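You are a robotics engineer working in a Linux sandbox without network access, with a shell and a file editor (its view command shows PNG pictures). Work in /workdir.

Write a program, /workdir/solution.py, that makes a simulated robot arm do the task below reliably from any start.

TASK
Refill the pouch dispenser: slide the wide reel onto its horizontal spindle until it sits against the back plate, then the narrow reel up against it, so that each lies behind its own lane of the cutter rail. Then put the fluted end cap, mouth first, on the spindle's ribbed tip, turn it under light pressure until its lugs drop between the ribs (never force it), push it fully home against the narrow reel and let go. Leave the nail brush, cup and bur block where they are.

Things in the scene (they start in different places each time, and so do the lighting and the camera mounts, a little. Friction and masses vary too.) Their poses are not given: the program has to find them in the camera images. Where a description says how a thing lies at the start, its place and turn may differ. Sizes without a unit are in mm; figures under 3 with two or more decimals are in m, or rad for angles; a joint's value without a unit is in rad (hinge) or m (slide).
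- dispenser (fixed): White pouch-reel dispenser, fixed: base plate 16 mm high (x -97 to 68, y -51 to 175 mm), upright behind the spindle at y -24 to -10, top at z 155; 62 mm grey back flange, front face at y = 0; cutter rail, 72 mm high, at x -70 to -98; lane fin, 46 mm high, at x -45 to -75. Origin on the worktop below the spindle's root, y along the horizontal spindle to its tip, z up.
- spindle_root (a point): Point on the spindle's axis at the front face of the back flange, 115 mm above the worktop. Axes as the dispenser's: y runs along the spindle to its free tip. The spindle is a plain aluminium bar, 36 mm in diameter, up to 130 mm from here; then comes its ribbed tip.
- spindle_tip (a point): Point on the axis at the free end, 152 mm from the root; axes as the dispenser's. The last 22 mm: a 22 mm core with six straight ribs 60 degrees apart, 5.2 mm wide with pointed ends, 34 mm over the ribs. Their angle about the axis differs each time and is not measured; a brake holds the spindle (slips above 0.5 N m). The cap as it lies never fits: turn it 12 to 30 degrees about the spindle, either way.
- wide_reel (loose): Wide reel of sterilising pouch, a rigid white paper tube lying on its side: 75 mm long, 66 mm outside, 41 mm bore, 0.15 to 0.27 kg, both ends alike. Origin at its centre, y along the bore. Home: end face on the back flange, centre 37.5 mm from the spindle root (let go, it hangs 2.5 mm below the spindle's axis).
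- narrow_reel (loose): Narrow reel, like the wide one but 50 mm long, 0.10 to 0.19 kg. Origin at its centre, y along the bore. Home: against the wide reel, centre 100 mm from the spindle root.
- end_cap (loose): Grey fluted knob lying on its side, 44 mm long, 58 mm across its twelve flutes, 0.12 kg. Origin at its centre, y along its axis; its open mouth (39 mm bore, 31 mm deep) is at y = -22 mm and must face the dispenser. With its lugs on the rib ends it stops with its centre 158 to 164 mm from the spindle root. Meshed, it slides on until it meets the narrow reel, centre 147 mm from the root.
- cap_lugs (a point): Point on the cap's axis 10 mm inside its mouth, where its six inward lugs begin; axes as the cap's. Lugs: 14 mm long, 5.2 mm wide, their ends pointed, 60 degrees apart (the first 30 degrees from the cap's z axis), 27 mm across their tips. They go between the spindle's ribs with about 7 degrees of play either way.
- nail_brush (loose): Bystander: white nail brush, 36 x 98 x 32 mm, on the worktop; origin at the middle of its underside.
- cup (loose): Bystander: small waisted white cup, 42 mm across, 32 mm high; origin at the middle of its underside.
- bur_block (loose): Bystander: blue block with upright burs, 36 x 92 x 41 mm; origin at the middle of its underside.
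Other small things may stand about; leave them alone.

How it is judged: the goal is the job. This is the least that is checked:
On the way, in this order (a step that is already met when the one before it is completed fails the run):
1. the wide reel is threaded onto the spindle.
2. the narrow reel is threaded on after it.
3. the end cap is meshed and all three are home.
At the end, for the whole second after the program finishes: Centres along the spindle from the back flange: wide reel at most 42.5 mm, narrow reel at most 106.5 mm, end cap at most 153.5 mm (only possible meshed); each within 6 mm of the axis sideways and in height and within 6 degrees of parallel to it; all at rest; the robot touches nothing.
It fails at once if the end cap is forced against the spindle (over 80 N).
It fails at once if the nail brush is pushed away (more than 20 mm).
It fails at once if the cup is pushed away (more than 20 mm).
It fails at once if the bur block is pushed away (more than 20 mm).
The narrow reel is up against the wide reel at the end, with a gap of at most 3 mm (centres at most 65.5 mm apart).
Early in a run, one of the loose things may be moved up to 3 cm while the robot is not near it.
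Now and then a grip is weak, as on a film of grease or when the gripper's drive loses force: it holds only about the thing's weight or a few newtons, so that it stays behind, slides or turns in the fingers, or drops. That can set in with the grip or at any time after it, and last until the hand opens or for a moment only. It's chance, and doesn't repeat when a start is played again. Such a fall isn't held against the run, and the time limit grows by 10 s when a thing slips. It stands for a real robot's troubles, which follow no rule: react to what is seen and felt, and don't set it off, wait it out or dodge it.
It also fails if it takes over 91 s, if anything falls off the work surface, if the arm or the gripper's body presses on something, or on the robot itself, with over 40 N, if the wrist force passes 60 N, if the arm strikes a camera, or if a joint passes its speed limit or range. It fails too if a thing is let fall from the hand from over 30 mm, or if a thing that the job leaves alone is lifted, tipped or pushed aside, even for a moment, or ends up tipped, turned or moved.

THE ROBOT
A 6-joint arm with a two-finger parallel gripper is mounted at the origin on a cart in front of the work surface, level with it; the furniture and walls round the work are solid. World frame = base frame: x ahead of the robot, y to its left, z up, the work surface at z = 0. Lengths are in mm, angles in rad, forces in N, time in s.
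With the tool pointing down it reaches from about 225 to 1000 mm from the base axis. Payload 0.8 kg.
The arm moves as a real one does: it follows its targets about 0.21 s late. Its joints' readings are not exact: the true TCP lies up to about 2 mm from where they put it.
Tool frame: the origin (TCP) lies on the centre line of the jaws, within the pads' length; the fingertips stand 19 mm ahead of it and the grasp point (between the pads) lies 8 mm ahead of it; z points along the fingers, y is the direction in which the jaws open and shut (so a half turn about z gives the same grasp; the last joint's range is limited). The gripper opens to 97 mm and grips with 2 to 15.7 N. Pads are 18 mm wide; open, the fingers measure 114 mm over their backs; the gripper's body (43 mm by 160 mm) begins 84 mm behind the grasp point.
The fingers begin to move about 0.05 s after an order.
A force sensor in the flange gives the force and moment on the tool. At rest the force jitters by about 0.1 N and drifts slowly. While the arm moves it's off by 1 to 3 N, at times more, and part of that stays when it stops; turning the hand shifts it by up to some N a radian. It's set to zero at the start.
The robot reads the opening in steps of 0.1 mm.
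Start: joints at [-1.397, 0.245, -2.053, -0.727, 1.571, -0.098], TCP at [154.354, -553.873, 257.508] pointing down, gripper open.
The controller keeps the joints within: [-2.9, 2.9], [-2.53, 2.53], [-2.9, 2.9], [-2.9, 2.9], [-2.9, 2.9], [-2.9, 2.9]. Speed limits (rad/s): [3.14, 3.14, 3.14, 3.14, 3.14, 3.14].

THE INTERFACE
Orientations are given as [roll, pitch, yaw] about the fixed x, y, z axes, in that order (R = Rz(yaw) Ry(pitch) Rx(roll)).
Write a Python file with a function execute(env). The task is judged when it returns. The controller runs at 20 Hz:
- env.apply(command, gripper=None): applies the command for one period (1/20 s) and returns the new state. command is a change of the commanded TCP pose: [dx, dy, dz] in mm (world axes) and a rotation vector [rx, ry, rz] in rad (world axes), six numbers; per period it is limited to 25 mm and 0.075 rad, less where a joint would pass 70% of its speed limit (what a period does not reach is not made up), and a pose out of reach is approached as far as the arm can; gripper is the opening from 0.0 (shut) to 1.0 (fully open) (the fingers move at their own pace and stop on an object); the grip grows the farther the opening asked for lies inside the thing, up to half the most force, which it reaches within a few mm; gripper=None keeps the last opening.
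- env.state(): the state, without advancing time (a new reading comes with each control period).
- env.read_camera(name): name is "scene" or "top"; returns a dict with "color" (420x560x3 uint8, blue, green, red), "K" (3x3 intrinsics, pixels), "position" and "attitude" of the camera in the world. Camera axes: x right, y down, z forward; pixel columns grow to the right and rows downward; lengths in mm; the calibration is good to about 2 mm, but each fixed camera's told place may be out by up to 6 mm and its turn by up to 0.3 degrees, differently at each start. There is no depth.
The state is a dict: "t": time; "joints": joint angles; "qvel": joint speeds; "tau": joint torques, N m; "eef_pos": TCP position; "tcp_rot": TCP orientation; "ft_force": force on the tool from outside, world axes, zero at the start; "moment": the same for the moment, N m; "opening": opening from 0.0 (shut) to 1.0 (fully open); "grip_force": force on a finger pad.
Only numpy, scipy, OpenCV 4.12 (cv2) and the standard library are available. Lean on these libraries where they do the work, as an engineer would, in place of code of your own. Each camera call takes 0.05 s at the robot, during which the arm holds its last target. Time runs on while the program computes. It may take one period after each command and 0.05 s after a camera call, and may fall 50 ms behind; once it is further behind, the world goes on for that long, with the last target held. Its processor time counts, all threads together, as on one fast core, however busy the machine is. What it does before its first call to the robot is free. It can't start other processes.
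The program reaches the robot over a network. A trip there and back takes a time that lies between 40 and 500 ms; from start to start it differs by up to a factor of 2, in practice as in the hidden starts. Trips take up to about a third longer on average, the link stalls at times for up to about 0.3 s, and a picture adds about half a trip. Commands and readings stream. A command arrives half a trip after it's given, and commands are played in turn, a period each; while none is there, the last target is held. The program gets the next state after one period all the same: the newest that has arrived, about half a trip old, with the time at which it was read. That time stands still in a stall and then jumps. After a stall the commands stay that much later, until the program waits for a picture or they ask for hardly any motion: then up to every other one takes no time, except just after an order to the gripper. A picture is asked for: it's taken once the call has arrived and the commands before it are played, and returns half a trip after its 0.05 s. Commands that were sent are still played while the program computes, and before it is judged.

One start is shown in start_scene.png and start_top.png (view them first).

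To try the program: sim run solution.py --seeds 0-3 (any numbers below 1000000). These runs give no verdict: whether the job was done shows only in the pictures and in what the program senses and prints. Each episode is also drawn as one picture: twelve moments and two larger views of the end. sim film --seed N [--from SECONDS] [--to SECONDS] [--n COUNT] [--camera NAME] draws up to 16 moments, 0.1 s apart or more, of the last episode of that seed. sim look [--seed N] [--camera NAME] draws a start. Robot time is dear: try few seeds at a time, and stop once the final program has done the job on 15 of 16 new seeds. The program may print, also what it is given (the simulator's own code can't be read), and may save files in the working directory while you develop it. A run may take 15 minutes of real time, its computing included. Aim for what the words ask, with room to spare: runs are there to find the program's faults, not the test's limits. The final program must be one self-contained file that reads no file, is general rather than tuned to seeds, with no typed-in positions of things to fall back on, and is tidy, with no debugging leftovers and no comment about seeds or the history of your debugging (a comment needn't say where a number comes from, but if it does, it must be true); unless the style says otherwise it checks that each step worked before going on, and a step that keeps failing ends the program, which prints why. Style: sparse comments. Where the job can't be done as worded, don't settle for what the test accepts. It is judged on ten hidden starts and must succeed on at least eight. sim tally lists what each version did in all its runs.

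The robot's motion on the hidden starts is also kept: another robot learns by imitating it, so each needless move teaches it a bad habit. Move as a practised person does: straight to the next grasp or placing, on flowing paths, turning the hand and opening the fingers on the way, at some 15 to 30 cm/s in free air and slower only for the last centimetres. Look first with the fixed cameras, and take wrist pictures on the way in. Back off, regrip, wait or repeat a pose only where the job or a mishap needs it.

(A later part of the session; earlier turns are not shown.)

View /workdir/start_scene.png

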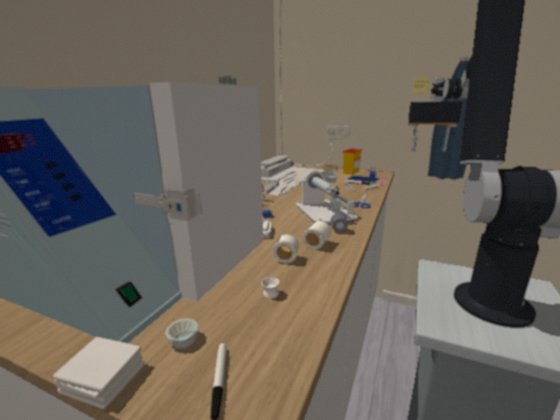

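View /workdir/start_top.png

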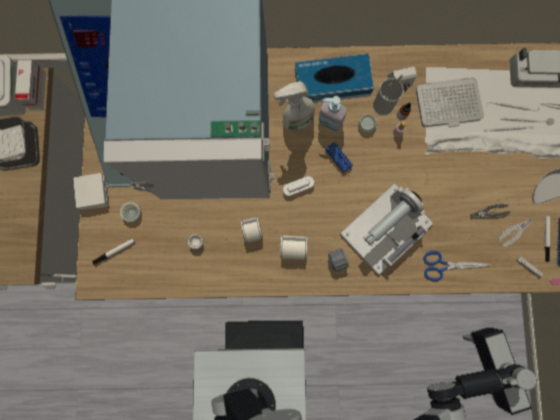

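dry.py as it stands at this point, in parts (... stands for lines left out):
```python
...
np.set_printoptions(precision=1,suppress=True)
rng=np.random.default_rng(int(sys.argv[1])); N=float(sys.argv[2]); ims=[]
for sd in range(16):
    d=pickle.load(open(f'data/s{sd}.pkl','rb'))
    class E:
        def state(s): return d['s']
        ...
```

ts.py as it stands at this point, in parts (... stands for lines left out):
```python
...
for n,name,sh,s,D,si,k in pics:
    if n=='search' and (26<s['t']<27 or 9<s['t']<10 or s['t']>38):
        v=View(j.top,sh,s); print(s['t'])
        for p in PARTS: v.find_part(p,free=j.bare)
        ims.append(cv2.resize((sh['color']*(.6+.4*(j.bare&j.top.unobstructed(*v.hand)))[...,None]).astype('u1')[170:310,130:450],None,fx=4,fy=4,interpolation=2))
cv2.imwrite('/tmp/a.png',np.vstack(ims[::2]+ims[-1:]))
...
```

```bash
cd /workdir; cp solution.py v3.py; cat > solution.py <<'E'
"""Refill the pouch dispenser: the wide reel, the narrow reel and the end cap go onto the spindle.

Lengths in mm, angles in rad. A thing's pose is (x, y, yaw) on the worktop, with its y axis along
the bore or spindle. The hand's pose is (x, y, z, roll, pitch, yaw).
"""
from collections import namedtuple
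from itertools import product

import cv2
import numpy as np
from scipy.interpolate import BSpline
from scipy.optimize import least_squares
from scipy.spatial.transform import Rotation

cv2.setNumThreads(1)

Part = namedtuple("Part", "name length radius home")
Grasp = namedtuple("Grasp", "pose ahead opening room")  # ahead: from the TCP to the part's centre

WIDE = Part("wide reel", 75.0, 33.0, 37.5)
NARROW = Part("narrow reel", 50.0, 33.0, 100.0)
CAP = Part("end cap", 44.0, 29.0, 147.0)
PARTS = (WIDE, NARROW, CAP)

PLATE = (-97.0, 68.0, -51.0, 175.0)
PLATE_TOP = 16.0
AXIS = 115.0
TIP = 152.0

START = np.array([154.354, -553.873, 257.508, 0.0, 0.0, np.pi / 2 - 1.299])  # the arm's target at the start
STROKE = 97.0
LID = (20.2, 75.2, -152.3)  # light top of the gripper's body: half sizes and tool z
LEVER = 0.16  # m from the force sensor to a held part
SEARCH = (270.0, 750.0, -560.0, 380.0)
DT = 0.05
UP = np.array([0.0, 0.0, 1.0])


class Mishap(Exception):
    """A step went wrong and may be tried again."""


class WeakGrip(Mishap):
    """The grip has faded, but the part is still in its place between the fingers."""


class Reversed(Mishap):
    """The cap is held with its mouth to the rear."""


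class Abort(Exception):
    """The job cannot go on."""


# Geometry

def turn(yaw):
    c, s = np.cos(yaw), np.sin(yaw)
    return np.array([[c, -s, 0.0], [s, c, 0.0], [0.0, 0.0, 1.0]])


def placed(points, pose):
    return np.asarray(points, float) @ turn(pose[2]).T + [pose[0], pose[1], 0.0]


def local(points, pose):
    return (points - np.array([pose[0], pose[1], 0.0])) @ turn(pose[2])


def tool(hand):
    """Orientation of a hand pose; at zero roll and pitch the fingers point down, astride an axis at its yaw."""
    return Rotation.from_euler("xyz", hand[..., 3:] + [np.pi, 0, -np.pi / 2])


def hand_at(centre, yaw, roll=0.0, pitch=0.0, ahead=0.0):
    hand = np.r_[centre, roll, pitch, yaw]
    hand[:3] -= tool(hand).apply([0, 0, ahead])
    return hand


def raised(hand, height):
    return hand + np.multiply.outer(height, [0, 0, 1, 0, 0, 0])


def lattice(*axes):
    return np.stack(np.meshgrid(*axes), -1).reshape(-1, 3).astype(float)


def tube(radius, y0, y1, z):
    a, y = np.meshgrid(np.arange(0, 2 * np.pi, np.pi / 8), np.linspace(y0, y1, int((y1 - y0) / 12) + 2))
    return np.c_[radius * np.sin(a.ravel()), y.ravel(), z + radius * np.cos(a.ravel())]


def shell(part, pose, margin=0.0):
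    half = part.length / 2 + margin
    return placed(tube(part.radius + margin, -half, half, part.radius), pose)


def rectangle(x0, x1, y0, y1, z, count):
    """Points along the four sides, and their outward normals."""
    u = np.linspace(0.08, 0.92, count)
    xs, ys = x0 + (x1 - x0) * u, y0 + (y1 - y0) * u
    points = [(x, y, z) for x in (x0, x1) for y in ys] + [(x, y, z) for y in (y0, y1) for x in xs]
    return np.array(points), np.repeat([[-1.0, 0, 0], [1, 0, 0], [0, -1, 0], [0, 1, 0]], count, 0)


def lying_outline(part, pose, eye):
    """Flanks and upper rims of a lying part seen from above, and their outward normals."""
    eye, radius = local(eye, pose), part.radius - 0.5
    u, one = np.linspace(-0.8, 0.8, 10), np.ones(10)
    lean = np.arctan2(eye[0], eye[2] - part.radius)
    angle = lean + np.r_[-one * np.pi / 2, one * np.pi / 2, np.arcsin(u), np.arcsin(u)]
    y = np.r_[0.9 * u, 0.9 * u, -one, one] * part.length / 2
    points = np.c_[radius * np.sin(angle), y, part.radius + radius * np.cos(angle)]
    return points, np.repeat([[-1.0, 0, 0], [1, 0, 0], [0, -1, 0], [0, 1, 0]], 10, 0)


# Vision

def sample(image, pixels):
    flat = pixels.reshape(-1, pixels.shape[-2], 2).astype(np.float32)
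    return cv2.remap(image, flat, None, cv2.INTER_LINEAR).reshape(pixels.shape[:-1] + image.shape[2:])


def ground(window, z, cell):
    x, y = np.meshgrid(np.arange(*window[:2], cell), np.arange(*window[2:], cell))
    return np.dstack([x, y, np.full_like(x, z)])


def match(own, solid, size, yaws, window, cell, border=0):
    """Pose of the shape best filled by `own` and least bordered by `solid`: a rectangle, or a disc if one size."""
    half = int(np.linalg.norm(size) / 2 / cell) + 4
    x, y = np.meshgrid(*[np.arange(-half, half + 1) * cell] * 2)
    inner, found = slice(border, -border or None), []
    for yaw in yaws:
        c, s = np.cos(yaw), np.sin(yaw)
        if len(size) == 1:
            out = (np.hypot(x, y) - size[0] / 2) / cell
        else:
            out = np.maximum(abs(c * x + s * y) - size[0] / 2, abs(c * y - s * x) - size[1] / 2) / cell
        inside, rim = np.clip(0.5 - out, 0, 1), np.clip(1.5 - abs(out - 2), 0, 1)
        score = cv2.filter2D(own, -1, inside / inside.sum(), borderType=cv2.BORDER_CONSTANT)
        score -= cv2.filter2D(solid, -1, rim / rim.sum(), borderType=cv2.BORDER_CONSTANT)
        _, peak, _, (i, j) = cv2.minMaxLoc(score[inner, inner])
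        found.append((peak, window[0] + (border + i) * cell, window[2] + (border + j) * cell, yaw))
    return np.array(max(found)[1:])


class Camera:
    """Pinhole camera whose told pose is corrected from sightings of the hand."""

    def __init__(self, shot):
        self.K = np.asarray(shot["K"])
        self.size = shot["color"].shape[:2]
        self.told = np.asarray(shot["position"]), Rotation.from_euler("xyz", shot["attitude"])
        self.sightings = []
        self.adjust(np.zeros(6))

    def adjust(self, error):
        """The error is in standard deviations of the told place and turn."""
        self.position = self.told[0] + 3.0 * error[:3]
        self.R = (Rotation.from_rotvec(np.radians(0.13) * error[3:]) * self.told[1]).as_matrix()

    def project(self, points):
        q = (points - self.position) @ self.R @ self.K.T
        return q[..., :2] / q[..., 2:]

    def locate(self, pixels, z):
        rays = np.c_[pixels, np.ones(len(pixels))] @ np.linalg.inv(self.K).T @ self.R.T
        return self.position + rays * ((z - self.position[2]) / rays[:, 2])[:, None]

    def learn(self, point, pixel, spread):
        self.sightings.append(np.r_[point, pixel, spread])
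        seen = np.array(self.sightings)

        def misfit(error):
            self.adjust(error)
            return np.r_[((self.project(seen[:, :3]) - seen[:, 3:5]) / seen[:, 5:]).ravel(), error]

        self.adjust(least_squares(misfit, np.zeros(6), method="lm").x)

    def outside(self, solids):
        """Mask of the pixels that none of these convex solids covers."""
        mask = np.ones(self.size, np.uint8)
        for solid in solids:
            cv2.fillConvexPoly(mask, cv2.convexHull(self.project(solid).round().astype(np.int32)), 0)
        return mask

    def unobstructed(self, position, rotation):
        body = rotation.apply(lattice([-28, 28], [-87, 87], [LID[2], -76])) + position
        fingers = rotation.apply(lattice([-13, 13], [-60, 60], [-76, 19])) + position
        wrist = rotation.apply([0, 0, -190]) + position
        heading = turn(np.arctan2(wrist[1], wrist[0]) - np.arcsin(55 / np.hypot(*wrist[:2])))
        link = lattice([-190, 26], [-32, 32], [-30, 40]) @ heading.T + wrist
        forearm = lattice([-400, -110], [-120, 10], [-30, 150]) @ heading.T + wrist
        return self.outside([body, fingers, link, forearm])


class View:
    """One picture. Wood keeps its blue-to-red ratio in any shade, so `pale` and `neutral` are zero on it."""

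    def __init__(self, camera, shot, state):
        self.camera = camera
        self.hand = state["eef_pos"], Rotation.from_euler("xyz", state["tcp_rot"])
        color = shot["color"].astype(np.float32)
        blue, _, red = cv2.split(color)
        worktop = sample(color, camera.project(ground(SEARCH, 0.0, 15.0))).reshape(-1, 3)
        wood = np.median(worktop[worktop[:, 0] < 0.78 * worktop[:, 2]], axis=0)
        ratio = wood[0] / wood[2]
        self.pale = (blue - ratio * red) / (wood[2] - wood[0])
        self.neutral = (blue / (red + 1) - ratio) / (1 - ratio)
        self.light = cv2.cvtColor(color, cv2.COLOR_BGR2GRAY) / wood.mean()

    def edges(self, field, points, normals, reach):
        """The steepest outward drop of the field near each point: pixel, direction, offset and size."""
        start = self.camera.project(points)
        across = self.camera.project(points + normals) - start
        across /= np.linalg.norm(across, axis=1, keepdims=True)
        steps = np.arange(-reach - 1, reach + 1.1, 0.25)
        profile = sample(field, start[:, None] + steps[:, None] * across[:, None])
        drop = profile[:, :-6] - profile[:, 6:]
        best = drop[:, 1:-1].argmax(1) + 1
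        a, b, c = (drop[np.arange(len(drop)), best + k] for k in (-1, 0, 1))
        return start, across, steps[best + 3] + 0.125 * np.clip((c - a) / np.maximum(2 * b - a - c, 1e-6), -1, 1), b

    def fit(self, outline, pose, reach, contrast, visible=None, least=0.4):
        """Refine a pose on the edges of `pale`; also returns the share that fits, of `least` of the outline or more."""
        for pixels in (reach, 2.0, 1.5):
            points, normals = outline(pose)
            start, across, offset, size = self.edges(self.pale, placed(points, pose), normals @ turn(pose[2]).T, pixels)
            seen = np.ones(len(points)) if visible is None else sample(visible, start)
            weight, guess = seen * np.clip(size / contrast - 1, 0, 1), pose

            def misfit(p):
                return ((self.camera.project(placed(points, p)) - start) * across).sum(1) - offset

            pose = least_squares(lambda p: np.r_[weight * misfit(p), 0.02 * (p - guess)], guess, loss="cauchy",
                                 f_scale=0.5, x_scale=[1, 1, 0.02], xtol=1e-5, ftol=1e-3).x
        return pose, np.sum(weight * np.exp(-misfit(pose) ** 2)) / max(seen.sum(), least * len(seen))

    def find_dispenser(self):
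        solid = np.float32(sample(self.neutral, self.camera.project(ground(SEARCH, PLATE_TOP, 6.0))) > 0.3)
        x, y, yaw = match(solid, solid, np.diff(PLATE)[::2], np.radians(np.arange(0, 180, 5)), SEARCH, 6.0)
        root = [-np.mean(PLATE[:2]), -np.mean(PLATE[2:]), 0]
        poses = [np.r_[placed(root, (x, y, a))[:2], a] for a in (yaw, yaw - np.pi)]
        flange = [(31 * np.sin(a), -4, AXIS + 31 * np.cos(a)) for a in np.linspace(-0.9, 0.9, 13)]
        pose = min(poses, key=lambda p: sample(self.light, self.camera.project(placed(flange, p))).mean())
        points, normals = rectangle(*PLATE, PLATE_TOP, 40)
        x, y = points[:, 0], points[:, 1]
        bare = (x == PLATE[1]) | (y == PLATE[3]) | ((x < -70) & ((y < -20) | (y > TIP)))
        pose, quality = self.fit(lambda _: (points[bare], normals[bare]), pose, 4.0, 0.08)
        return pose if quality > 0.6 else None

    def patches(self, part, window, height, visible):
        """Maps of what has this part's colour and of what is not wood; hidden places count for a little."""
        pixels = self.camera.project(ground(window, height, 3.0))
        neutral, light, seen = (sample(f, pixels) for f in (self.neutral, self.light, visible))
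        solid = neutral > 0.3
        own = solid & (neutral < 2) & ((light < 1.2) if part is CAP else (light > 0.4))
        return np.float32(np.where(seen, own, 0.4)), np.float32(np.where(seen, solid, 0.3))

    def find_lying(self, part, free, near=None):
        """Pose of a part that lies in the `free` pixels, close to `near` or anywhere; None if it isn't seen."""
        if near is None:
            window, border, least = SEARCH, 0, 0.8
            yaws, flips = np.radians(np.arange(-90, 90, 15)), (0, np.pi / 2)
        else:
            window, border, least = (near[0] - 96, near[0] + 97, near[1] - 96, near[1] + 97), 18, 0.4
            yaws, flips = near[2] + np.radians(np.arange(-30, 31, 10)), (0,)
        visible = self.camera.unobstructed(*self.hand) & free
        rough = match(*self.patches(part, window, part.radius + 10, visible),
                      (2 * part.radius + 1, part.length + 3), yaws, window, 3.0, border)
        fits = [self.fit(lambda p: lying_outline(part, p, self.camera.position), rough + [0, 0, flip],
                         3.0, 0.04, visible, least) for flip in flips]
        pose, quality = max(fits, key=lambda f: f[1])
        print("  find", part.name, pose.round(2), round(quality, 2))  #D
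        return pose if quality > 0.72 else None

    def find_standing(self, part, free):
        visible = self.camera.unobstructed(*self.hand) & free
        own, solid = self.patches(part, SEARCH, part.length, visible)
        rough = match(own, solid, (2 * part.radius,), (0,), SEARCH, 3.0)
        normals = np.array([turn(a)[0] for a in np.arange(0, 2 * np.pi, np.pi / 20)])
        pose, quality = self.fit(lambda _: (part.radius * normals + part.length * UP, normals), rough,
                                 3.0, 0.04, visible, 0.8)
        print("  stand", part.name, pose.round(2), round(quality, 2))  #D
        return pose if quality > 0.75 else None

    def sight_lid(self, spread):
        """Correct the camera's pose from the gripper's lid, seen from above."""
        position, rotation = self.hand
        points, normals = rectangle(-LID[0], LID[0], -LID[1], LID[1], LID[2], 24)
        ends = abs(points[:, 1]) > 30
        outline = rotation.apply(points[ends]) + position[2] * UP, rotation.apply(normals[ends])
        pose, quality = self.fit(lambda _: outline, np.r_[position[:2], 0], 5.5, 0.1)
        print("  lid", (pose - np.r_[position[:2], 0]).round(2), round(quality, 2))  #D
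        if quality > 0.45:
            centre = rotation.apply([0, 0, LID[2]]) + position
            self.camera.learn(centre, self.camera.project(centre + np.r_[pose[:2] - position[:2], 0]), spread)

    def sight_body(self):
        """Correct the camera's pose from the gripper's black body, seen from the side."""
        position, rotation = self.hand
        eye = rotation.inv().apply(self.camera.position - position)
        near, dark = 21.5 * np.sign(eye[0]), -np.minimum(self.light, 0.8)
        lines = [(lattice([near], np.r_[-70:-29:4, 30:71:4], [LID[2]]), [0, 0, -1])]
        lines += [(lattice([-near if side * eye[1] > 80 else near], [77 * side], range(-142, -104, 4)), [0, side, 0])
                  for side in (-1, 1)]
        found = [self.edges(dark, rotation.apply(points) + position, rotation.apply(out), 6.0) for points, out in lines]
        shift = np.linalg.lstsq([f[1].mean(0) for f in found], [np.median(f[2]) for f in found], rcond=None)[0]
        centre = rotation.apply([0, 0, -120]) + position
        self.camera.learn(centre, self.camera.project(centre) + shift, 0.3)

    def end_face(self, part, centre, yaw):
        """Find the near end of a part: a brown bore in a white ring, or the light disc that closes the cap.

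        Returns its apparent offset (sideways, up), what 1 mm along the axis adds to that, and the match.
        """
        frame = turn(yaw)
        face = centre + frame[:, 1] * part.length / 2
        eye = (self.camera.position - face) @ frame
        outward = -eye[[0, 2]] / eye[1]
        x, z = np.meshgrid(np.arange(-48.0, 49), np.arange(-48.0, 49))
        pixels = self.camera.project(face + np.dstack([x, 0 * x, z]) @ frame.T)
        x, z = x[18:-18, 18:-18], z[18:-18, 18:-18]
        r = np.hypot(x, z)
        if part is CAP:
            patch, template, mask = sample(self.light, pixels), r < 11.5, r < 19
        else:
            through = np.hypot(x + outward[0] * part.length, z + outward[1] * part.length) < 25
            patch, template, mask = sample(self.neutral, pixels), r > 20.5, (r < 29) & ~(through & (r < 25))
        score = cv2.matchTemplate(patch, cv2.GaussianBlur(np.float32(template), (0, 0), 2.5), cv2.TM_CCOEFF_NORMED,
                                  mask=np.float32(mask))
        _, peak, _, place = cv2.minMaxLoc(np.nan_to_num(score, posinf=0, neginf=0))
        return np.array(place) - 18.0, outward, peak

    def clutter(self, fixed, dispenser):
        """Obstacle points for what stands on the worktop besides the job's things; big things count as tall."""
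        grid = ground(SEARCH, 10.0, 6.0)
        solid = sample(fixed, self.camera.project(grid))
        _, labels, stats, _ = cv2.connectedComponentsWithStats(solid)
        floor = np.isin(labels, labels[:, 0])
        plate = labels == labels.flat[np.linalg.norm(local(grid, dispenser) - [0, 80, 10], axis=2).argmin()]
        border = (solid > cv2.erode(solid, None)) & ~floor & ~plate
        tall = border & (stats[labels, cv2.CC_STAT_AREA] > 400)
        return np.vstack([grid[border] + 25 * UP] + [grid[tall] + z * UP for z in range(70, 320, 60)])


# Motion

def route(start, via, goal, span=(0.0, 1.0), speed=280.0, landing=280.0):
    """Hand poses, one a period, along a spline from rest to rest; the hand turns over `span` of the way."""
    control = np.array([start[:3], *via, goal[:3]])
    k = min(2, len(control) - 1)
    knots = np.r_[[0] * k, np.linspace(0, 1, len(control) - k + 1), [1] * k]
    curve = BSpline(knots, control, k)(np.linspace(0, 1, 160))
    way = np.r_[0, np.cumsum(np.linalg.norm(np.diff(curve, axis=0), axis=1) + 1e-6)]
    poses = np.c_[curve, start[3:] + np.outer(np.interp(way / way[-1], span, [0, 1]), goal[3:] - start[3:])]
    limit = np.interp(way[-1] - way[1:], [25, 70], [min(landing, speed), speed])
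    turning = np.linalg.norm(np.diff(poses[:, 3:], axis=0), axis=1) / 1.2
    effort = np.r_[0, np.cumsum(np.maximum(np.diff(way) / limit, turning))]
    ramp = min(0.3, np.sqrt(0.3 * effort[-1]))
    t = np.linspace(0, effort[-1] + ramp, int((effort[-1] + ramp) / DT) + 3)
    pace = np.minimum(np.minimum(t, t[-1] - t), ramp)
    done = np.cumsum(pace[1:] + pace[:-1])
    return np.column_stack([np.interp(done * effort[-1] / done[-1], effort, c) for c in poses.T])


def clearance(path, opening, obstacles):
    """Least distance of fingers, body and wrist from the obstacles along a path; 0 if the tips reach the worktop."""
    positions, frames = path[:, :3], tool(path).as_matrix()
    side = np.broadcast_to(opening, len(path)) / 2
    tips = positions[:, 2] + 19 * frames[:, 2, 2] - (side + 9) * abs(frames[:, 2, 1]) - 9 * abs(frames[:, 2, 0])
    if tips.min() < 2.5:
        return 0.0
    swept = np.vstack([positions, positions - 220 * frames[:, :, 2]])[:, :2]
    close = ((obstacles[:, :2] > swept.min(0) - 110) & (obstacles[:, :2] < swept.max(0) + 110)).all(1)
    x, y, z = ((obstacles[close] - positions[:, None]) @ frames).transpose(2, 0, 1)
    x, y = abs(x), abs(y)
    boxes = ((x - 9, abs(y - side[:, None] - 4.5) - 4.5, abs(z + 30) - 49),
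             (x - 21.5, y - 80, abs(z + 115) - 39), (x - 25, y - 25, abs(z + 190) - 40))
    return np.sqrt(min(sum(np.maximum(d, 0) ** 2 for d in box).min(initial=900) for box in boxes))


class Arm:
    def __init__(self, env):
        self.env = env
        self.history = [env.state()]
        self.target = START
        self.jaws = STROKE

    @property
    def state(self):
        return self.history[-1]

    @property
    def opening(self):
        return self.state["opening"] * STROKE

    def note(self, state):
        if state["t"] > self.state["t"]:
            self.history.append(state)

    def force(self, readings):
        return np.mean([s["ft_force"] for s in self.history[-readings:]], axis=0)

    def thrust(self, readings=1):
        """Force against the held part along its axis, taken from the moment, which jitters far less."""
        moments = [Rotation.from_euler("xyz", s["tcp_rot"]).inv().apply(s["moment"]) for s in self.history[-readings:]]
        return -np.mean(moments, axis=0)[1] / LEVER

    def bumped(self):
        return self.force(1)[2] - self.force(12)[2] > 7

    def step(self, target, jaws=None):
        swing = tool(target) * tool(self.target).inv()
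        order = None if jaws is None or jaws == self.jaws else jaws / STROKE
        self.note(self.env.apply(np.r_[target[:3] - self.target[:3], swing.as_rotvec()], order))
        self.target, self.jaws = target, self.jaws if jaws is None else jaws

    def hold(self, seconds, jaws=None):
        for _ in range(round(seconds / DT)):
            self.step(self.target, jaws)

    def follow(self, path, jaws=None, stop=None):
        """Returns whether the end of the path was reached."""
        for target, opening in zip(path, np.broadcast_to(jaws, len(path))):
            self.step(target, opening)
            if stop and stop():
                return False
        return True

    def glide(self, via, goal, jaws=None, stop=None, **options):
        return self.follow(route(self.target, via, goal, **options), jaws, stop)

    def grip(self):
        self.hold(0.25)
        self.hold(0.35, 0.0)

    def picture(self, name):
        shot = self.env.read_camera(name)
        self.note(self.env.state())
        return shot


# The job

class Job:
    def __init__(self, env):
        self.arm = Arm(env)
        self.cameras = {}
        view = self.look("top")
        self.top = view.camera
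        self.dispenser = view.find_dispenser()
        if self.dispenser is None:
            raise Abort("the dispenser is not in view")
        self.lying = {}  # poses of the parts that are not yet on the spindle
        for part in PARTS:
            pose = view.find_lying(part, self.beside(self.lying, 2))
            if pose is None:
                raise Abort(f"the {part.name} is not in view")
            self.lying[part] = pose
        fixed = cv2.dilate(np.uint8(view.neutral > 0.3) & self.beside(self.lying, 7), None)
        self.bare = 1 - fixed
        self.clutter = view.clutter(fixed, self.dispenser)
        self.fresh = set()  # parts that need no further look
        self.grasp = None
        self.trim = np.zeros(3)

    def look(self, name):
        shot = self.arm.picture(name)
        if name not in self.cameras:
            self.cameras[name] = Camera(shot)
        return View(self.cameras[name], shot, self.arm.state)

    def beside(self, parts, margin):
        return self.top.outside(shell(part, self.lying[part], margin) for part in parts)

    def calibrate(self, view, spread):
        """Correct the top camera on the hand, and with it the place of all that it has seen."""
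        marks = np.vstack([placed([[0, TIP, PLATE_TOP], [0, 0, PLATE_TOP]], self.dispenser),
                           [[*pose[:2], part.radius] for part, pose in self.lying.items()], self.clutter])
        pixels = self.top.project(marks)
        view.sight_lid(spread)
        tip, root, *rest = self.top.locate(pixels, marks[:, 2])
        self.dispenser = np.r_[root[:2], np.arctan2(root[0] - tip[0], tip[1] - root[1])]
        self.lying = {part: np.r_[place[:2], pose[2]] for (part, pose), place in zip(self.lying.items(), rest)}
        self.clutter = np.reshape(rest[len(self.lying):], (-1, 3))

    def exposure(self, part, position, rotation):
        """The share of a part's outline that the top camera sees past the hand."""
        pose = self.lying[part]
        outline = placed(lying_outline(part, pose, self.top.position)[0], pose)
        return sample(self.top.unobstructed(position, rotation), self.top.project(outline)).mean()

    def track(self, view, part):
        """Find a part again close to where it was. Returns how far it has moved, or None."""
        before = self.lying[part]
        pose = view.find_lying(part, self.bare, before)
        if pose is None:
            return None
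        moved = np.linalg.norm((pose - before) * [1, 1, 30])
        if moved > 4 or self.exposure(part, *view.hand) > 0.9:
            self.lying[part] = pose
        return moved

    def survey(self, view, parts):
        self.fresh = {p for p in parts if self.exposure(p, *view.hand) > 0.9 and self.track(view, p) is not None}

    def obstacles(self, wanted, held=False):
        fixed = [tube(18, 0, TIP, AXIS), lattice(range(-40, 41, 10), [-24, -10], [100, 130, 155]),
                 lattice([-98, -84, -70], range(-20, 165, 10), [40, 72]), rectangle(*PLATE, PLATE_TOP, 20)[0]]
        fixed += [tube(p.radius, p.home - p.length / 2, p.home + p.length / 2, AXIS)
                  for p in PARTS if p not in self.lying]
        loose = [shell(p, pose, -5 if p is wanted else 0) for p, pose in self.lying.items()
                 if not (held and p is wanted)]
        return np.vstack([placed(np.vstack(fixed), self.dispenser), self.clutter] + loose)

    def plan_grasp(self, part, obstacles):
        """Upright, wide open and as deep as the worktop allows, unless the neighbours forbid it."""
        x, y, yaw = self.lying[part]
        lowest = np.arctan2(y, x) - np.radians(75)  # keeps the last joint in range
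        yaw = (yaw - lowest) % np.pi + lowest
        for room, roll, spare in product((10, 4), np.radians([0, 10, -10, 20, -20]), (26, 18, 11)):
            opening = 2 * part.radius + spare
            ahead = 19 - (part.radius - 7 - (opening / 2 + 9) * abs(np.sin(roll))) / np.cos(roll)
            pose = hand_at([x, y, part.radius], yaw, roll, ahead=min(ahead, 9))
            if clearance(raised(pose, np.arange(0, 121, 20)), opening, obstacles) > room:
                return Grasp(pose, min(ahead, 9), opening, room - 1)
        raise Abort(f"the {part.name} lies where the hand cannot take it")

    def ways(self, goal, landing):
        """Arcs from here to the goal, the shortest first; a landing comes straight down over its last stretch."""
        here = self.arm.target
        if landing and np.linalg.norm(goal[:2] - here[:2]) < 5:
            yield route(here, [], goal, landing=130.0)
        on_spindle = local(here[:3], self.dispenser)[1] < 170 and 100 < here[2] < 130
        out, options = placed([0, 200, 0], self.dispenser)[:2], []
        heights = max(goal[2], 108), 150, 190, 240
        for z, share, pull in product(heights, (0.5, 1) if on_spindle else (0,), (0, 45)):
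            leave = here[:2] + share * (out - here[:2])
            via = [np.r_[leave, z]] if on_spindle or here[2] < 90 else []
            if pull or not landing:
                via.append(np.r_[0.25 * leave + 0.75 * goal[:2] - [pull, 0], z])
            if landing:
                via += [np.r_[goal[:2], z], goal[:3] + 45 * UP]
            options.append((np.linalg.norm(np.diff([here[:3], *via, goal[:3]], axis=0), axis=1).sum(), via))
        spans = ((0.3, 0.75), (0.5, 0.75)) if on_spindle or here[2] < 90 else ((0, 0.6),)
        for (_, via), span in product(sorted(options, key=lambda o: o[0]), spans):
            yield route(here, via, goal, span if landing else (span[0], 1), landing=130.0 if landing else 280.0)

    def reach(self, goal, opening, room, obstacles, landing):
        """The first clear way to the goal, with the fingers' openings along it, or None."""
        for path in self.ways(goal, landing):
            jaws = np.where(np.arange(len(path)) < 0.45 * len(path), max(self.arm.jaws, opening), opening)
            if clearance(path[::2], jaws[::2], obstacles) > min(room, clearance(path[:1], jaws[0], obstacles) - 1):
                return path, jaws
        return None

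    def look_closely(self, part):
        """Come in just far enough along the part's axis to leave it in view, and see where it lies now."""
        arm, obstacles, first = self.arm, self.obstacles(part), not self.top.sightings
        pose, _, opening, room = self.plan_grasp(part, obstacles)
        rotation = tool(pose)
        spots = [raised(pose, h) + np.r_[rotation.apply([s, 0, 0]), 0, 0, 0]
                 for s in range(-105, 106, 15) for h in (78, 110, 150)]
        spots.sort(key=lambda s: np.linalg.norm((s - arm.target)[:3]) + 2 * np.linalg.norm(s - pose))
        # Early on the part may yet be moved, so the look is from close by; later a full view matters more.
        plans = (self.reach(spot, opening, room, obstacles, False)
                 for share, spot in product((0.52,) if first else (0.9, 0.52), spots)
                 if self.exposure(part, spot[:3], rotation) > share
                 and clearance(np.linspace(spot, raised(pose, spot[2] - pose[2]), 6), opening, obstacles) > room)
        plan = next(filter(None, plans), None)
        if plan is None:
            return
        arm.follow(*plan)
        arm.hold(0.35 if first else 0.1)
        view = self.look("top")
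        if first:
            self.calibrate(view, 0.4)
        for _ in range(5):
            moved = self.track(view, part)
            if moved is None:
                return
            if moved <= 4:
                break
            view = self.look("top")  # it may still be moving
        self.fresh.add(part)

    def search(self, part):
        """Stand clear and look over the whole worktop until the part is seen at rest."""
        arm, yaw = self.arm, self.dispenser[2]
        arm.glide([np.r_[arm.target[:2], 215]], hand_at(placed([-40, 40, 215], self.dispenser), yaw), STROKE,
                  span=(0.3, 1))
        before = None
        for _ in range(10):
            arm.hold(0.15)
            view = self.look("top")
            self.survey(view, [p for p in self.lying if p is not part])
            free = self.bare & self.beside(self.fresh, 5)
            lying = view.find_lying(part, free)
            pose = view.find_standing(part, free) if lying is None else lying
            if pose is not None and before is not None and np.linalg.norm(pose[:2] - before[:2]) < 1.5:
                self.lying[part] = pose
                return self.lay_down(part) if lying is None else self.fresh.add(part)
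            before = pose
        raise Abort(f"the {part.name} is nowhere to be seen on the open worktop")

    def lay_down(self, part):
        """Take a standing part with the hand leaning one way and set it down leaning the other."""
        arm, place, opening = self.arm, self.lying[part][:2], 2 * part.radius + 26
        obstacles = self.obstacles(part, held=True)
        low = obstacles[obstacles[:, 2] < 90, :2]
        for shift, turned, lean in product((0, 70, 140, -70), np.radians([0, 30, -30]), np.radians([45, -45])):
            spot, yaw = place + [0, shift], np.arctan2(place[1], place[0]) + turned
            take = hand_at([*place, part.length / 2], yaw, pitch=lean, ahead=6)
            give = hand_at([*spot, part.radius + 1], yaw, pitch=-lean, ahead=6)
            swing = route(take, [take[:3] + 70 * UP, give[:3] + 70 * UP], give, (0.2, 0.8), 150.0, 80.0)
            crowded = np.linalg.norm(low - spot, axis=1).min() < part.length / 2 + 25
            if not crowded and clearance(np.vstack([swing[::2], raised(give, 100)]), opening, obstacles) > 6:
                plan = self.reach(take, opening, 6, obstacles, True)
                if plan:
                    break
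        else:
            raise Abort(f"the {part.name} stands on end where the hand cannot take it")
        arm.follow(*plan)
        arm.grip()
        arm.follow(swing, stop=lambda: self.empty(part))
        arm.hold(0.3)
        arm.hold(0.3, opening)
        arm.glide([arm.target[:3] + 60 * UP], hand_at([*spot, 120], yaw), span=(0.3, 1))
        self.lying[part] = np.r_[spot, yaw]

    def pick(self, part):
        arm = self.arm
        for find in (self.look_closely, self.search, self.look_closely):
            if part not in self.fresh:
                find(part)
        if part not in self.fresh:
            raise Mishap("it is not where it was laid down")
        self.fresh.clear()
        self.trim[:] = 0
        obstacles = self.obstacles(part)
        pose, _, opening, room = self.grasp = self.plan_grasp(part, obstacles)
        plan = self.reach(pose, opening, room, obstacles, True) or self.reach(pose, opening, 2, obstacles, True)
        if plan is None:
            raise Abort(f"there is no clear way to the {part.name}")
        if not arm.follow(*plan, stop=arm.bumped):
            arm.glide([], np.r_[arm.state["eef_pos"] + 50 * UP, arm.target[3:]])
            raise Mishap("a finger met something on the way down")
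        arm.grip()

    def on_axis(self, y, roll=0.0):
        """The hand pose that holds the part on the spindle's axis, its centre at y."""
        centre = placed(self.trim + [0, y, AXIS], self.dispenser)
        return hand_at(centre, self.dispenser[2], roll, ahead=self.grasp.ahead)

    @staticmethod
    def gate(part):
        return TIP + part.length / 2 + 10

    def depth(self):
        return local(self.arm.state["eef_pos"], self.dispenser)[1]

    def empty(self, part):
        return self.arm.opening < part.radius

    def feel_grip(self, part, firm=True):
        if self.arm.opening < 2 * part.radius - 1.2:
            raise Mishap("it slid out between the fingertips")
        recent = self.arm.history[-3:]
        if firm and all(s["opening"] * STROKE < 2 * part.radius + 1 and s["grip_force"] < 7.4 for s in recent):
            raise WeakGrip("the grip is weak")

    def check_grip(self, part):
        """Look whether the part still sits squarely in the fingers, and allow for a slight sag."""
        view = self.look("scene")
        view.sight_body()
        position, rotation = view.hand
        centre = position + rotation.apply([0, 0, self.grasp.ahead])
        (aside, up), outward, quality = view.end_face(part, centre, self.dispenser[2])
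        # The jaws centre the part sideways, so a sideways look means that it sits forward or back.
        back = aside * outward[0] / (outward[0] ** 2 + 0.1)
        sag = back * outward[1] - up
        print("  grip", aside, up, round(back, 1), round(sag, 1), round(quality, 2), round(self.arm.state["t"], 1))  #D
        self.feel_grip(part)
        if part is CAP and quality < 0.88:
            raise Reversed("its closed end is not to the rear")
        if quality < 0.85 or abs(aside) > 4.5 or abs(sag) > (3.5 if part is CAP else 4.5):
            raise Mishap("it has shifted in the fingers")
        self.grasp = self.grasp._replace(ahead=self.grasp.ahead + 0.8 * (sag - np.clip(sag, -0.7, 0.7)))

    def carry(self, part):
        arm, obstacles = self.arm, self.obstacles(part, held=True)
        here, goal = arm.target[:3], self.on_axis(self.gate(part))
        behind = self.on_axis(self.gate(part) + 30)[:3] + 8 * UP
        x, y, _ = local(here, self.dispenser)
        detours = [[placed([x, 235, 128], self.dispenser)]] if y < 205 else [[], [np.r_[here[:2] - [45, 30], 128]]]
        paths = [route(arm.target, [here + 50 * UP, np.r_[here[:2], 128], *detour, behind], goal, span)
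                 for detour, span in product(detours, ((0.25, 0.9), (0.5, 0.9)))]
        path = max(paths, key=lambda p: min(clearance(p[::2], 2 * part.radius, obstacles), self.grasp.room))
        for target in [*path, *[goal] * 5]:
            arm.step(target)
            self.feel_grip(part)
        self.check_grip(part)
        if part is not CAP:
            self.calibrate(self.look("top"), 0.15)
        if not self.top.sightings:
            raise Abort("the top camera cannot make out the hand")

    def back_out(self, part):
        self.arm.glide([], self.on_axis(self.gate(part)), span=(0.7, 1), speed=90.0)
        self.arm.hold(0.3)

    def slide(self, part, y):
        """Slide a part on from y until it is stopped or should have been. Returns whether it was stopped."""
        arm = self.arm
        zero, roll = arm.thrust(), arm.target[3]
        while y > part.home - 7:
            entering = y - part.length / 2 > 122
            y -= DT * (40 if entering else np.clip(6 * (y - part.home - 1), 14, 110))
            arm.step(self.on_axis(y, roll))
            self.feel_grip(part, firm=False)
            depth = self.depth()
            if arm.thrust(2) - zero > (3 if depth - part.length / 2 > 126 else 9 if depth > part.home + 6 else 4.5):
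                return True
        arm.hold(0.25)
        return arm.thrust() - zero > 4.5

    def thread(self, part):
        """Returns whether the reel was felt to meet its stop."""
        arm = self.arm
        for retry in (True, False):
            twist = arm.state["moment"][2]
            stopped = self.slide(part, self.gate(part))
            if not stopped or self.depth() <= part.home + 6:
                return stopped
            if retry:
                arm.hold(0.1)
                twist = arm.state["moment"][2] - twist
                self.back_out(part)
                self.check_grip(part)
                self.trim[0] += 2 * np.sign(twist) * (abs(twist) > 0.04)
        raise Mishap("it catches on the spindle")

    def turn_on(self, roll):
        """Put the cap on turning, keep turning under light pressure until it drops in, and push it home.

        Returns True if it met the narrow reel, False if it went in without, None if it would not go in.
        """
        arm, frame, last = self.arm, turn(self.dispenser[2]), max(roll - np.radians(52), np.radians(-62))
        # The turn starts before the lugs touch: the joints take up their friction while the cap is free,
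        # and the next gap is then either right here or down the slope of the rib ends.
        for y, turned in np.linspace([self.gate(CAP), 0], [166, np.radians(13.5)], 19)[1:]:
            arm.step(self.on_axis(y, roll - turned))
            self.feel_grip(CAP)
        roll -= turned
        zero, rest = arm.thrust(5), arm.force(5) @ frame
        onward, backward = np.radians([10, 9])  # the turn left, either way, once the lugs are nearly in
        for _ in range(round(10 / DT)):
            push, depth, side = arm.thrust() - zero, self.depth(), arm.force(3) @ frame - rest
            self.feel_grip(CAP, firm=depth > 154)
            if depth < 150 and push > 4.5 or depth < 152 and (push > 8 or y < CAP.home - 7):
                return push > 4.5
            if push > 9 or roll < last:
                break
            if push < 0.4:  # the sensor's zero shifts as the hand turns
                rest = rest + 0.2 * side
            else:
                side = side * [1, 0, 1] - 0.4 * push * UP
                self.trim = np.clip(self.trim + 0.9 * DT * (side - np.clip(side, -1.3, 1.3)), -2.5, 2.5)
            touch = np.interp(depth, [152, 154, 156], [4, 2.2, 0.7])
            off_centre = depth < 158.5 and np.linalg.norm(side[::2]) > max(push, 1.5)
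            if push > touch and depth > 152 and onward > 0 and not off_centre:
                # Feeding faster than the slope allows would tip the cap in the fingers.
                rate, feed = np.radians(12), np.interp(push - touch, [1, 4], [3.8, -1])
                onward -= DT * rate * (depth < 156.5)
            elif push > 5 and depth < 156 and backward > 0:  # the lugs rub on the next ribs
                rate, feed = np.radians(-10), 0.5
                onward, backward = 0, backward + DT * rate
            else:
                rate, feed = np.radians(1.8) * (y > 156), 3.0 if push > touch else 5.5 if depth > 154.5 else 12.0
            y, roll = y - DT * feed, roll - DT * rate
            arm.step(self.on_axis(y, roll))
        return None

    def mesh(self):
        as_it_lay = self.grasp.pose[3]
        for roll in (as_it_lay, as_it_lay + np.radians(30 if as_it_lay <= 0 else -30)):
            if roll != as_it_lay:
                self.back_out(CAP)
                self.check_grip(CAP)
            if roll:
                self.arm.glide([], self.on_axis(self.gate(CAP), roll))
            stopped = self.turn_on(roll)
            if stopped is not None:
                return stopped
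        raise Mishap("its lugs find no gap")

    def proud(self, part):
        """How far short of home a part appears to be, from the side."""
        centre = placed([0, part.home, AXIS], self.dispenser)
        offset, outward, quality = self.look("scene").end_face(part, centre, self.dispenser[2])
        print("  proud", offset, round(quality, 2), round(offset @ outward / (outward @ outward), 1), self.depth().round(1))  #D
        return offset @ outward / (outward @ outward) if quality > 0.8 else np.inf

    def press_again(self, part):
        """Take a part that is on the spindle afresh and push it home."""
        arm = self.arm
        arm.hold(0.3, 2 * part.radius + 20)
        arm.glide([], self.on_axis(part.home + 5, arm.target[3]), speed=120.0)
        arm.grip()
        arm.hold(0.2)
        return self.slide(part, part.home + 5)

    def mount(self, part):
        stopped = self.mesh() if part is CAP else self.thread(part)
        if part is CAP:
            behind = self.proud(CAP) + 0.5 * max(self.depth() - CAP.home + 2, 0) > 7.5
        else:
            behind = not stopped and self.proud(part) > 20
        if behind:
            raise Mishap("it stayed behind as the hand went on")
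        if not (stopped or self.press_again(part) or self.press_again(part)):
            raise Abort(f"the {part.name} meets no stop")
        self.arm.hold(0.15, 2 * part.radius + 26)
        del self.lying[part]

    def set_down(self, part, swap_ends):
        """Lower the held part onto the nearest free spot towards where it came from."""
        arm, obstacles = self.arm, self.obstacles(part, held=True)
        here, came = arm.target, self.grasp.pose + [0, 0, 0, 0, 0, np.pi * swap_ends]
        yaw = np.radians(150) if swap_ends else here[5]
        low = obstacles[obstacles[:, 2] < 90, :2]
        goals = (hand_at([*spot, part.radius], yaw, ahead=self.grasp.ahead)
                 for spot in np.linspace(here[:2], came[:2], 20) if np.linalg.norm(low - spot, axis=1).min() > 62)
        goal = next((g for g in goals if clearance(raised(g, np.array([0, 40, 80])), STROKE, obstacles) > 8), came)
        arm.glide([np.r_[goal[:2], max(here[2], goal[2])]] * 2, goal, span=(0.1, 0.6), speed=220.0, landing=70.0,
                  stop=lambda: self.empty(part) or arm.bumped())
        arm.hold(0.3)
        self.lying[part] = np.r_[(goal[:3] + tool(goal).apply([0, 0, self.grasp.ahead]))[:2], goal[5]]

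    def recover(self, part, mishap):
        """Leave the part on the worktop and the hand open, ready to take it afresh."""
        arm = self.arm
        if arm.jaws > 0:
            return
        if self.depth() < self.gate(part) - 3 and np.hypot(*local(arm.target[:3], self.dispenser)[::2] - [0, AXIS]) < 20:
            self.back_out(part)
        if not self.empty(part):
            self.set_down(part, isinstance(mishap, Reversed))
        dropped = self.empty(part)
        arm.hold(0.25, 2 * part.radius + 26)
        if dropped and np.linalg.norm(arm.target[:2] - self.lying[part][:2]) > 60:
            self.search(part)
        elif not dropped and isinstance(mishap, WeakGrip):
            self.fresh.add(part)

    def finish(self):
        arm = self.arm
        arm.hold(0.1)
        arm.glide([self.on_axis(200)[:3]], raised(self.on_axis(240), 75), span=(0.4, 1))
        arm.hold(0.1)
        self.look("top")  #D
        if self.proud(CAP) > 9:
            raise Abort("the end cap has not stayed home")

    def run(self):
        for part in PARTS:
            for _ in range(5):
                try:
                    self.pick(part)
                    self.carry(part)
                    self.mount(part)
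                    break
                except Mishap as mishap:
                    print(f"Trying the {part.name} again: {mishap}.")
                    self.recover(part, mishap)
            else:
                raise Abort(f"the {part.name} would not go on in five tries")
            if self.lying:
                self.survey(self.look("top"), self.lying)
        self.finish()


def execute(env):
    try:
        Job(env).run()
        print("Done: both reels and the end cap are home.")
    except Abort as reason:
        print(f"Stopped: {reason}.")
E
cat > dry.py <<'E'
# kinematic dry run of the planner on recorded starts
import pickle,time,sys,io,contextlib
from solution import *
np.set_printoptions(precision=1,suppress=True)
rng=np.random.default_rng(int(sys.argv[1])); N=float(sys.argv[2])
for sd in range(16):
    d=pickle.load(open(f'data/s{sd}.pkl','rb'))
    class E:
        n=0
        def state(s): return d['s']
        def apply(s,c,g): s.n+=1; return d['s']
        def read_camera(s,n): return d[n][0]
    e=E()
    with contextlib.redirect_stdout(io.StringIO()): j=Job(e)
    j.track=lambda v,p:0; j.calibrate=lambda v,s:j.top.sightings.append(0); out=[]
    for p in PARTS:
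        a=rng.uniform(0,6.28); j.lying[p]=j.lying[p]+[N*np.cos(a),N*np.sin(a),0]; e.n=0; t=time.process_time()
        try:
            j.look_closely(p); spot=j.arm.target; ok=p in j.fresh; j.fresh.add(p); j.pick(p); g=j.grasp
            out.append('%s r%d o%d a%d %s n%d %.0fms'%('' if ok else 'NOLOOK',np.degrees(g.pose[3]),g.opening-2*p.radius,g.ahead,tool(spot).inv().apply((spot-g.pose)[:3])[::2].round(),e.n,(time.process_time()-t)*1e3))
        except Abort as x: out.append('NO '+str(x))
        del j.lying[p]; j.arm.target=j.on_axis(p.home-4); j.arm.jaws=92
    print(sd,' ; '.join(out))
E
python3 dry.py 0 0; for i in 1 2 3 4 5 6; do python3 dry.py $i 30 | grep NO; done
sed -i 's/v.find_part(p,free=j.bare)/v.find_lying(p,j.bare); v.find_standing(p,j.bare)/; /^for n,p,s,g,D in log/,$d' ts.py; python3 ts.py
```

View /tmp/a.png

```text
0  r0 o26 a-7 [-45. -78.] n92 12ms ;  r0 o26 a-7 [105. -78.] n74 12ms ;  r0 o26 a-3 [ 75. -78.] n54 11ms
1  r0 o26 a-7 [ 75. -78.] n89 12ms ;  r0 o26 a-7 [ 60. -78.] n69 15ms ;  r0 o26 a-3 [ 90. -78.] n60 13ms
2  r0 o26 a-7 [ 60. -78.] n86 11ms ;  r0 o26 a-7 [ 60. -78.] n64 10ms ;  r0 o26 a-3 [-45. -78.] n78 14ms
3  r0 o26 a-7 [ 45. -78.] n80 11ms ;  r0 o26 a-7 [ 90. -78.] n67 16ms ;  r0 o26 a-3 [-45. -78.] n77 17ms
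4  r0 o26 a-7 [ 75. -78.] n92 11ms ;  r0 o26 a-7 [ 75. -78.] n58 10ms ;  r0 o26 a-3 [ 75. -78.] n57 9ms
5  r0 o26 a-7 [ 60. -78.] n86 11ms ;  r0 o26 a-7 [105. -78.] n73 11ms ;  r0 o26 a-3 [-90. -78.] n61 16ms
6  r0 o26 a-7 [ 60. -78.] n85 11ms ;  r0 o26 a-7 [ 90. -78.] n60 11ms ;  r10 o26 a5 [-60. -77.] n70 15ms
7  r0 o26 a-7 [  75. -110.] n77 16ms ;  r0 o26 a-7 [ 75. -78.] n66 10ms ;  r0 o26 a-3 [105. -78.] n63 11ms
8  r0 o26 a-7 [ 75. -78.] n88 12ms ;  r0 o26 a-7 [ 60. -78.] n70 13ms ;  r0 o26 a-3 [105. -78.] n68 12ms
9  r0 o26 a-7 [-30. -78.] n99 13ms ;  r0 o26 a-7 [ 75. -78.] n69 12ms ;  r0 o26 a-3 [ 75. -78.] n59 12ms
10  r0 o26 a-7 [-45. -78.] n92 12ms ;  r0 o26 a-7 [ 75. -78.] n59 10ms ;  r0 o26 a-3 [-45. -78.] n76 13ms
11  r0 o26 a-7 [ 45. -78.] n78 10ms ;  r0 o26 a-7 [105. -78.] n77 13ms ;  r0 o26 a-3 [-60. -78.] n71 14ms
12  r0 o26 a-7 [ 90. -78.] n95 13ms ;  r0 o26 a-7 [-75. -78.] n62 16ms ;  r0 o26 a-3 [ 90. -78.] n55 10ms
13  r0 o26 a-7 [ 90. -78.] n94 12ms ;  r0 o26 a-7 [105. -78.] n62 13ms ;  r0 o26 a-3 [ 90. -78.] n53 10ms
14  r0 o26 a-7 [ 60. -78.] n82 11ms ;  r0 o26 a-7 [ 60. -78.] n77 14ms ;  r10 o26 a5 [-45. -77.] n78 19ms
15  r0 o26 a-7 [ 75. -78.] n85 13ms ;  r0 o26 a-7 [-45. -78.] n77 15ms ;  r0 o26 a-3 [105. -78.] n58 19ms
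6  r0 o18 a-7 [ 60. -78.] n84 12ms ;  r0 o26 a-7 [ 90. -78.] n61 11ms ; NO the end cap lies where the hand cannot take it
12 NOLOOK r0 o26 a-7 [ 484. -232.] n78 24ms ;  r0 o26 a-7 [ 45. -78.] n61 10ms ;  r10 o26 a5 [ 90. -77.] n57 11ms
  find wide reel [ 405.3 -104.3    0.2] 0.9
  find narrow reel [ 395.5 -219.5   -0.8] 0.92
  find end cap [508.5  96.7   0.1] 0.88
9.4
  find wide reel [ 632.2 -152.3    0.3] 0.8
  stand wide reel [486.9  98.2   1.6] 0.75
  find narrow reel [490.5  98.5   0.1] 0.57
  stand narrow reel [490.3 101.7   1.6] 0.74
  find end cap [493.8 101.5   0.1] 0.86
  stand end cap [491.8 101.6  -0.8] 0.6
26.3333
  find wide reel [492.1  84.5   0.2] 0.37
  stand wide reel [487.   97.2   1.6] 0.8
  find narrow reel [491.8  99.1  -0.1] 0.45
  stand narrow reel [490.3 101.5   1.5] 0.78
  find end cap [493.8 101.4   0.1] 0.87
  stand end cap [491.2 102.6  -0.8] 0.59
26.9083
  find wide reel [499.3  94.8   1.7] 0.37
  stand wide reel [486.9  97.4   1.6] 0.79
  find narrow reel [490.9  99.2  -0.1] 0.45
  stand narrow reel [490.1 101.3   1.6] 0.77
  find end cap [493.8 101.4   0.1] 0.86
  stand end cap [491.3 101.3  -0.7] 0.6
38.475
  find wide reel [492.   84.5   0.2] 0.36
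  stand wide reel [487.1  97.3   0.6] 0.81
  find narrow reel [490.6  98.5   0.1] 0.55
  stand narrow reel [490.6  99.6   1.5] 0.75
  find end cap [493.8 101.3   0.1] 0.86
  stand end cap [491.3 103.5  -0.7] 0.57
```

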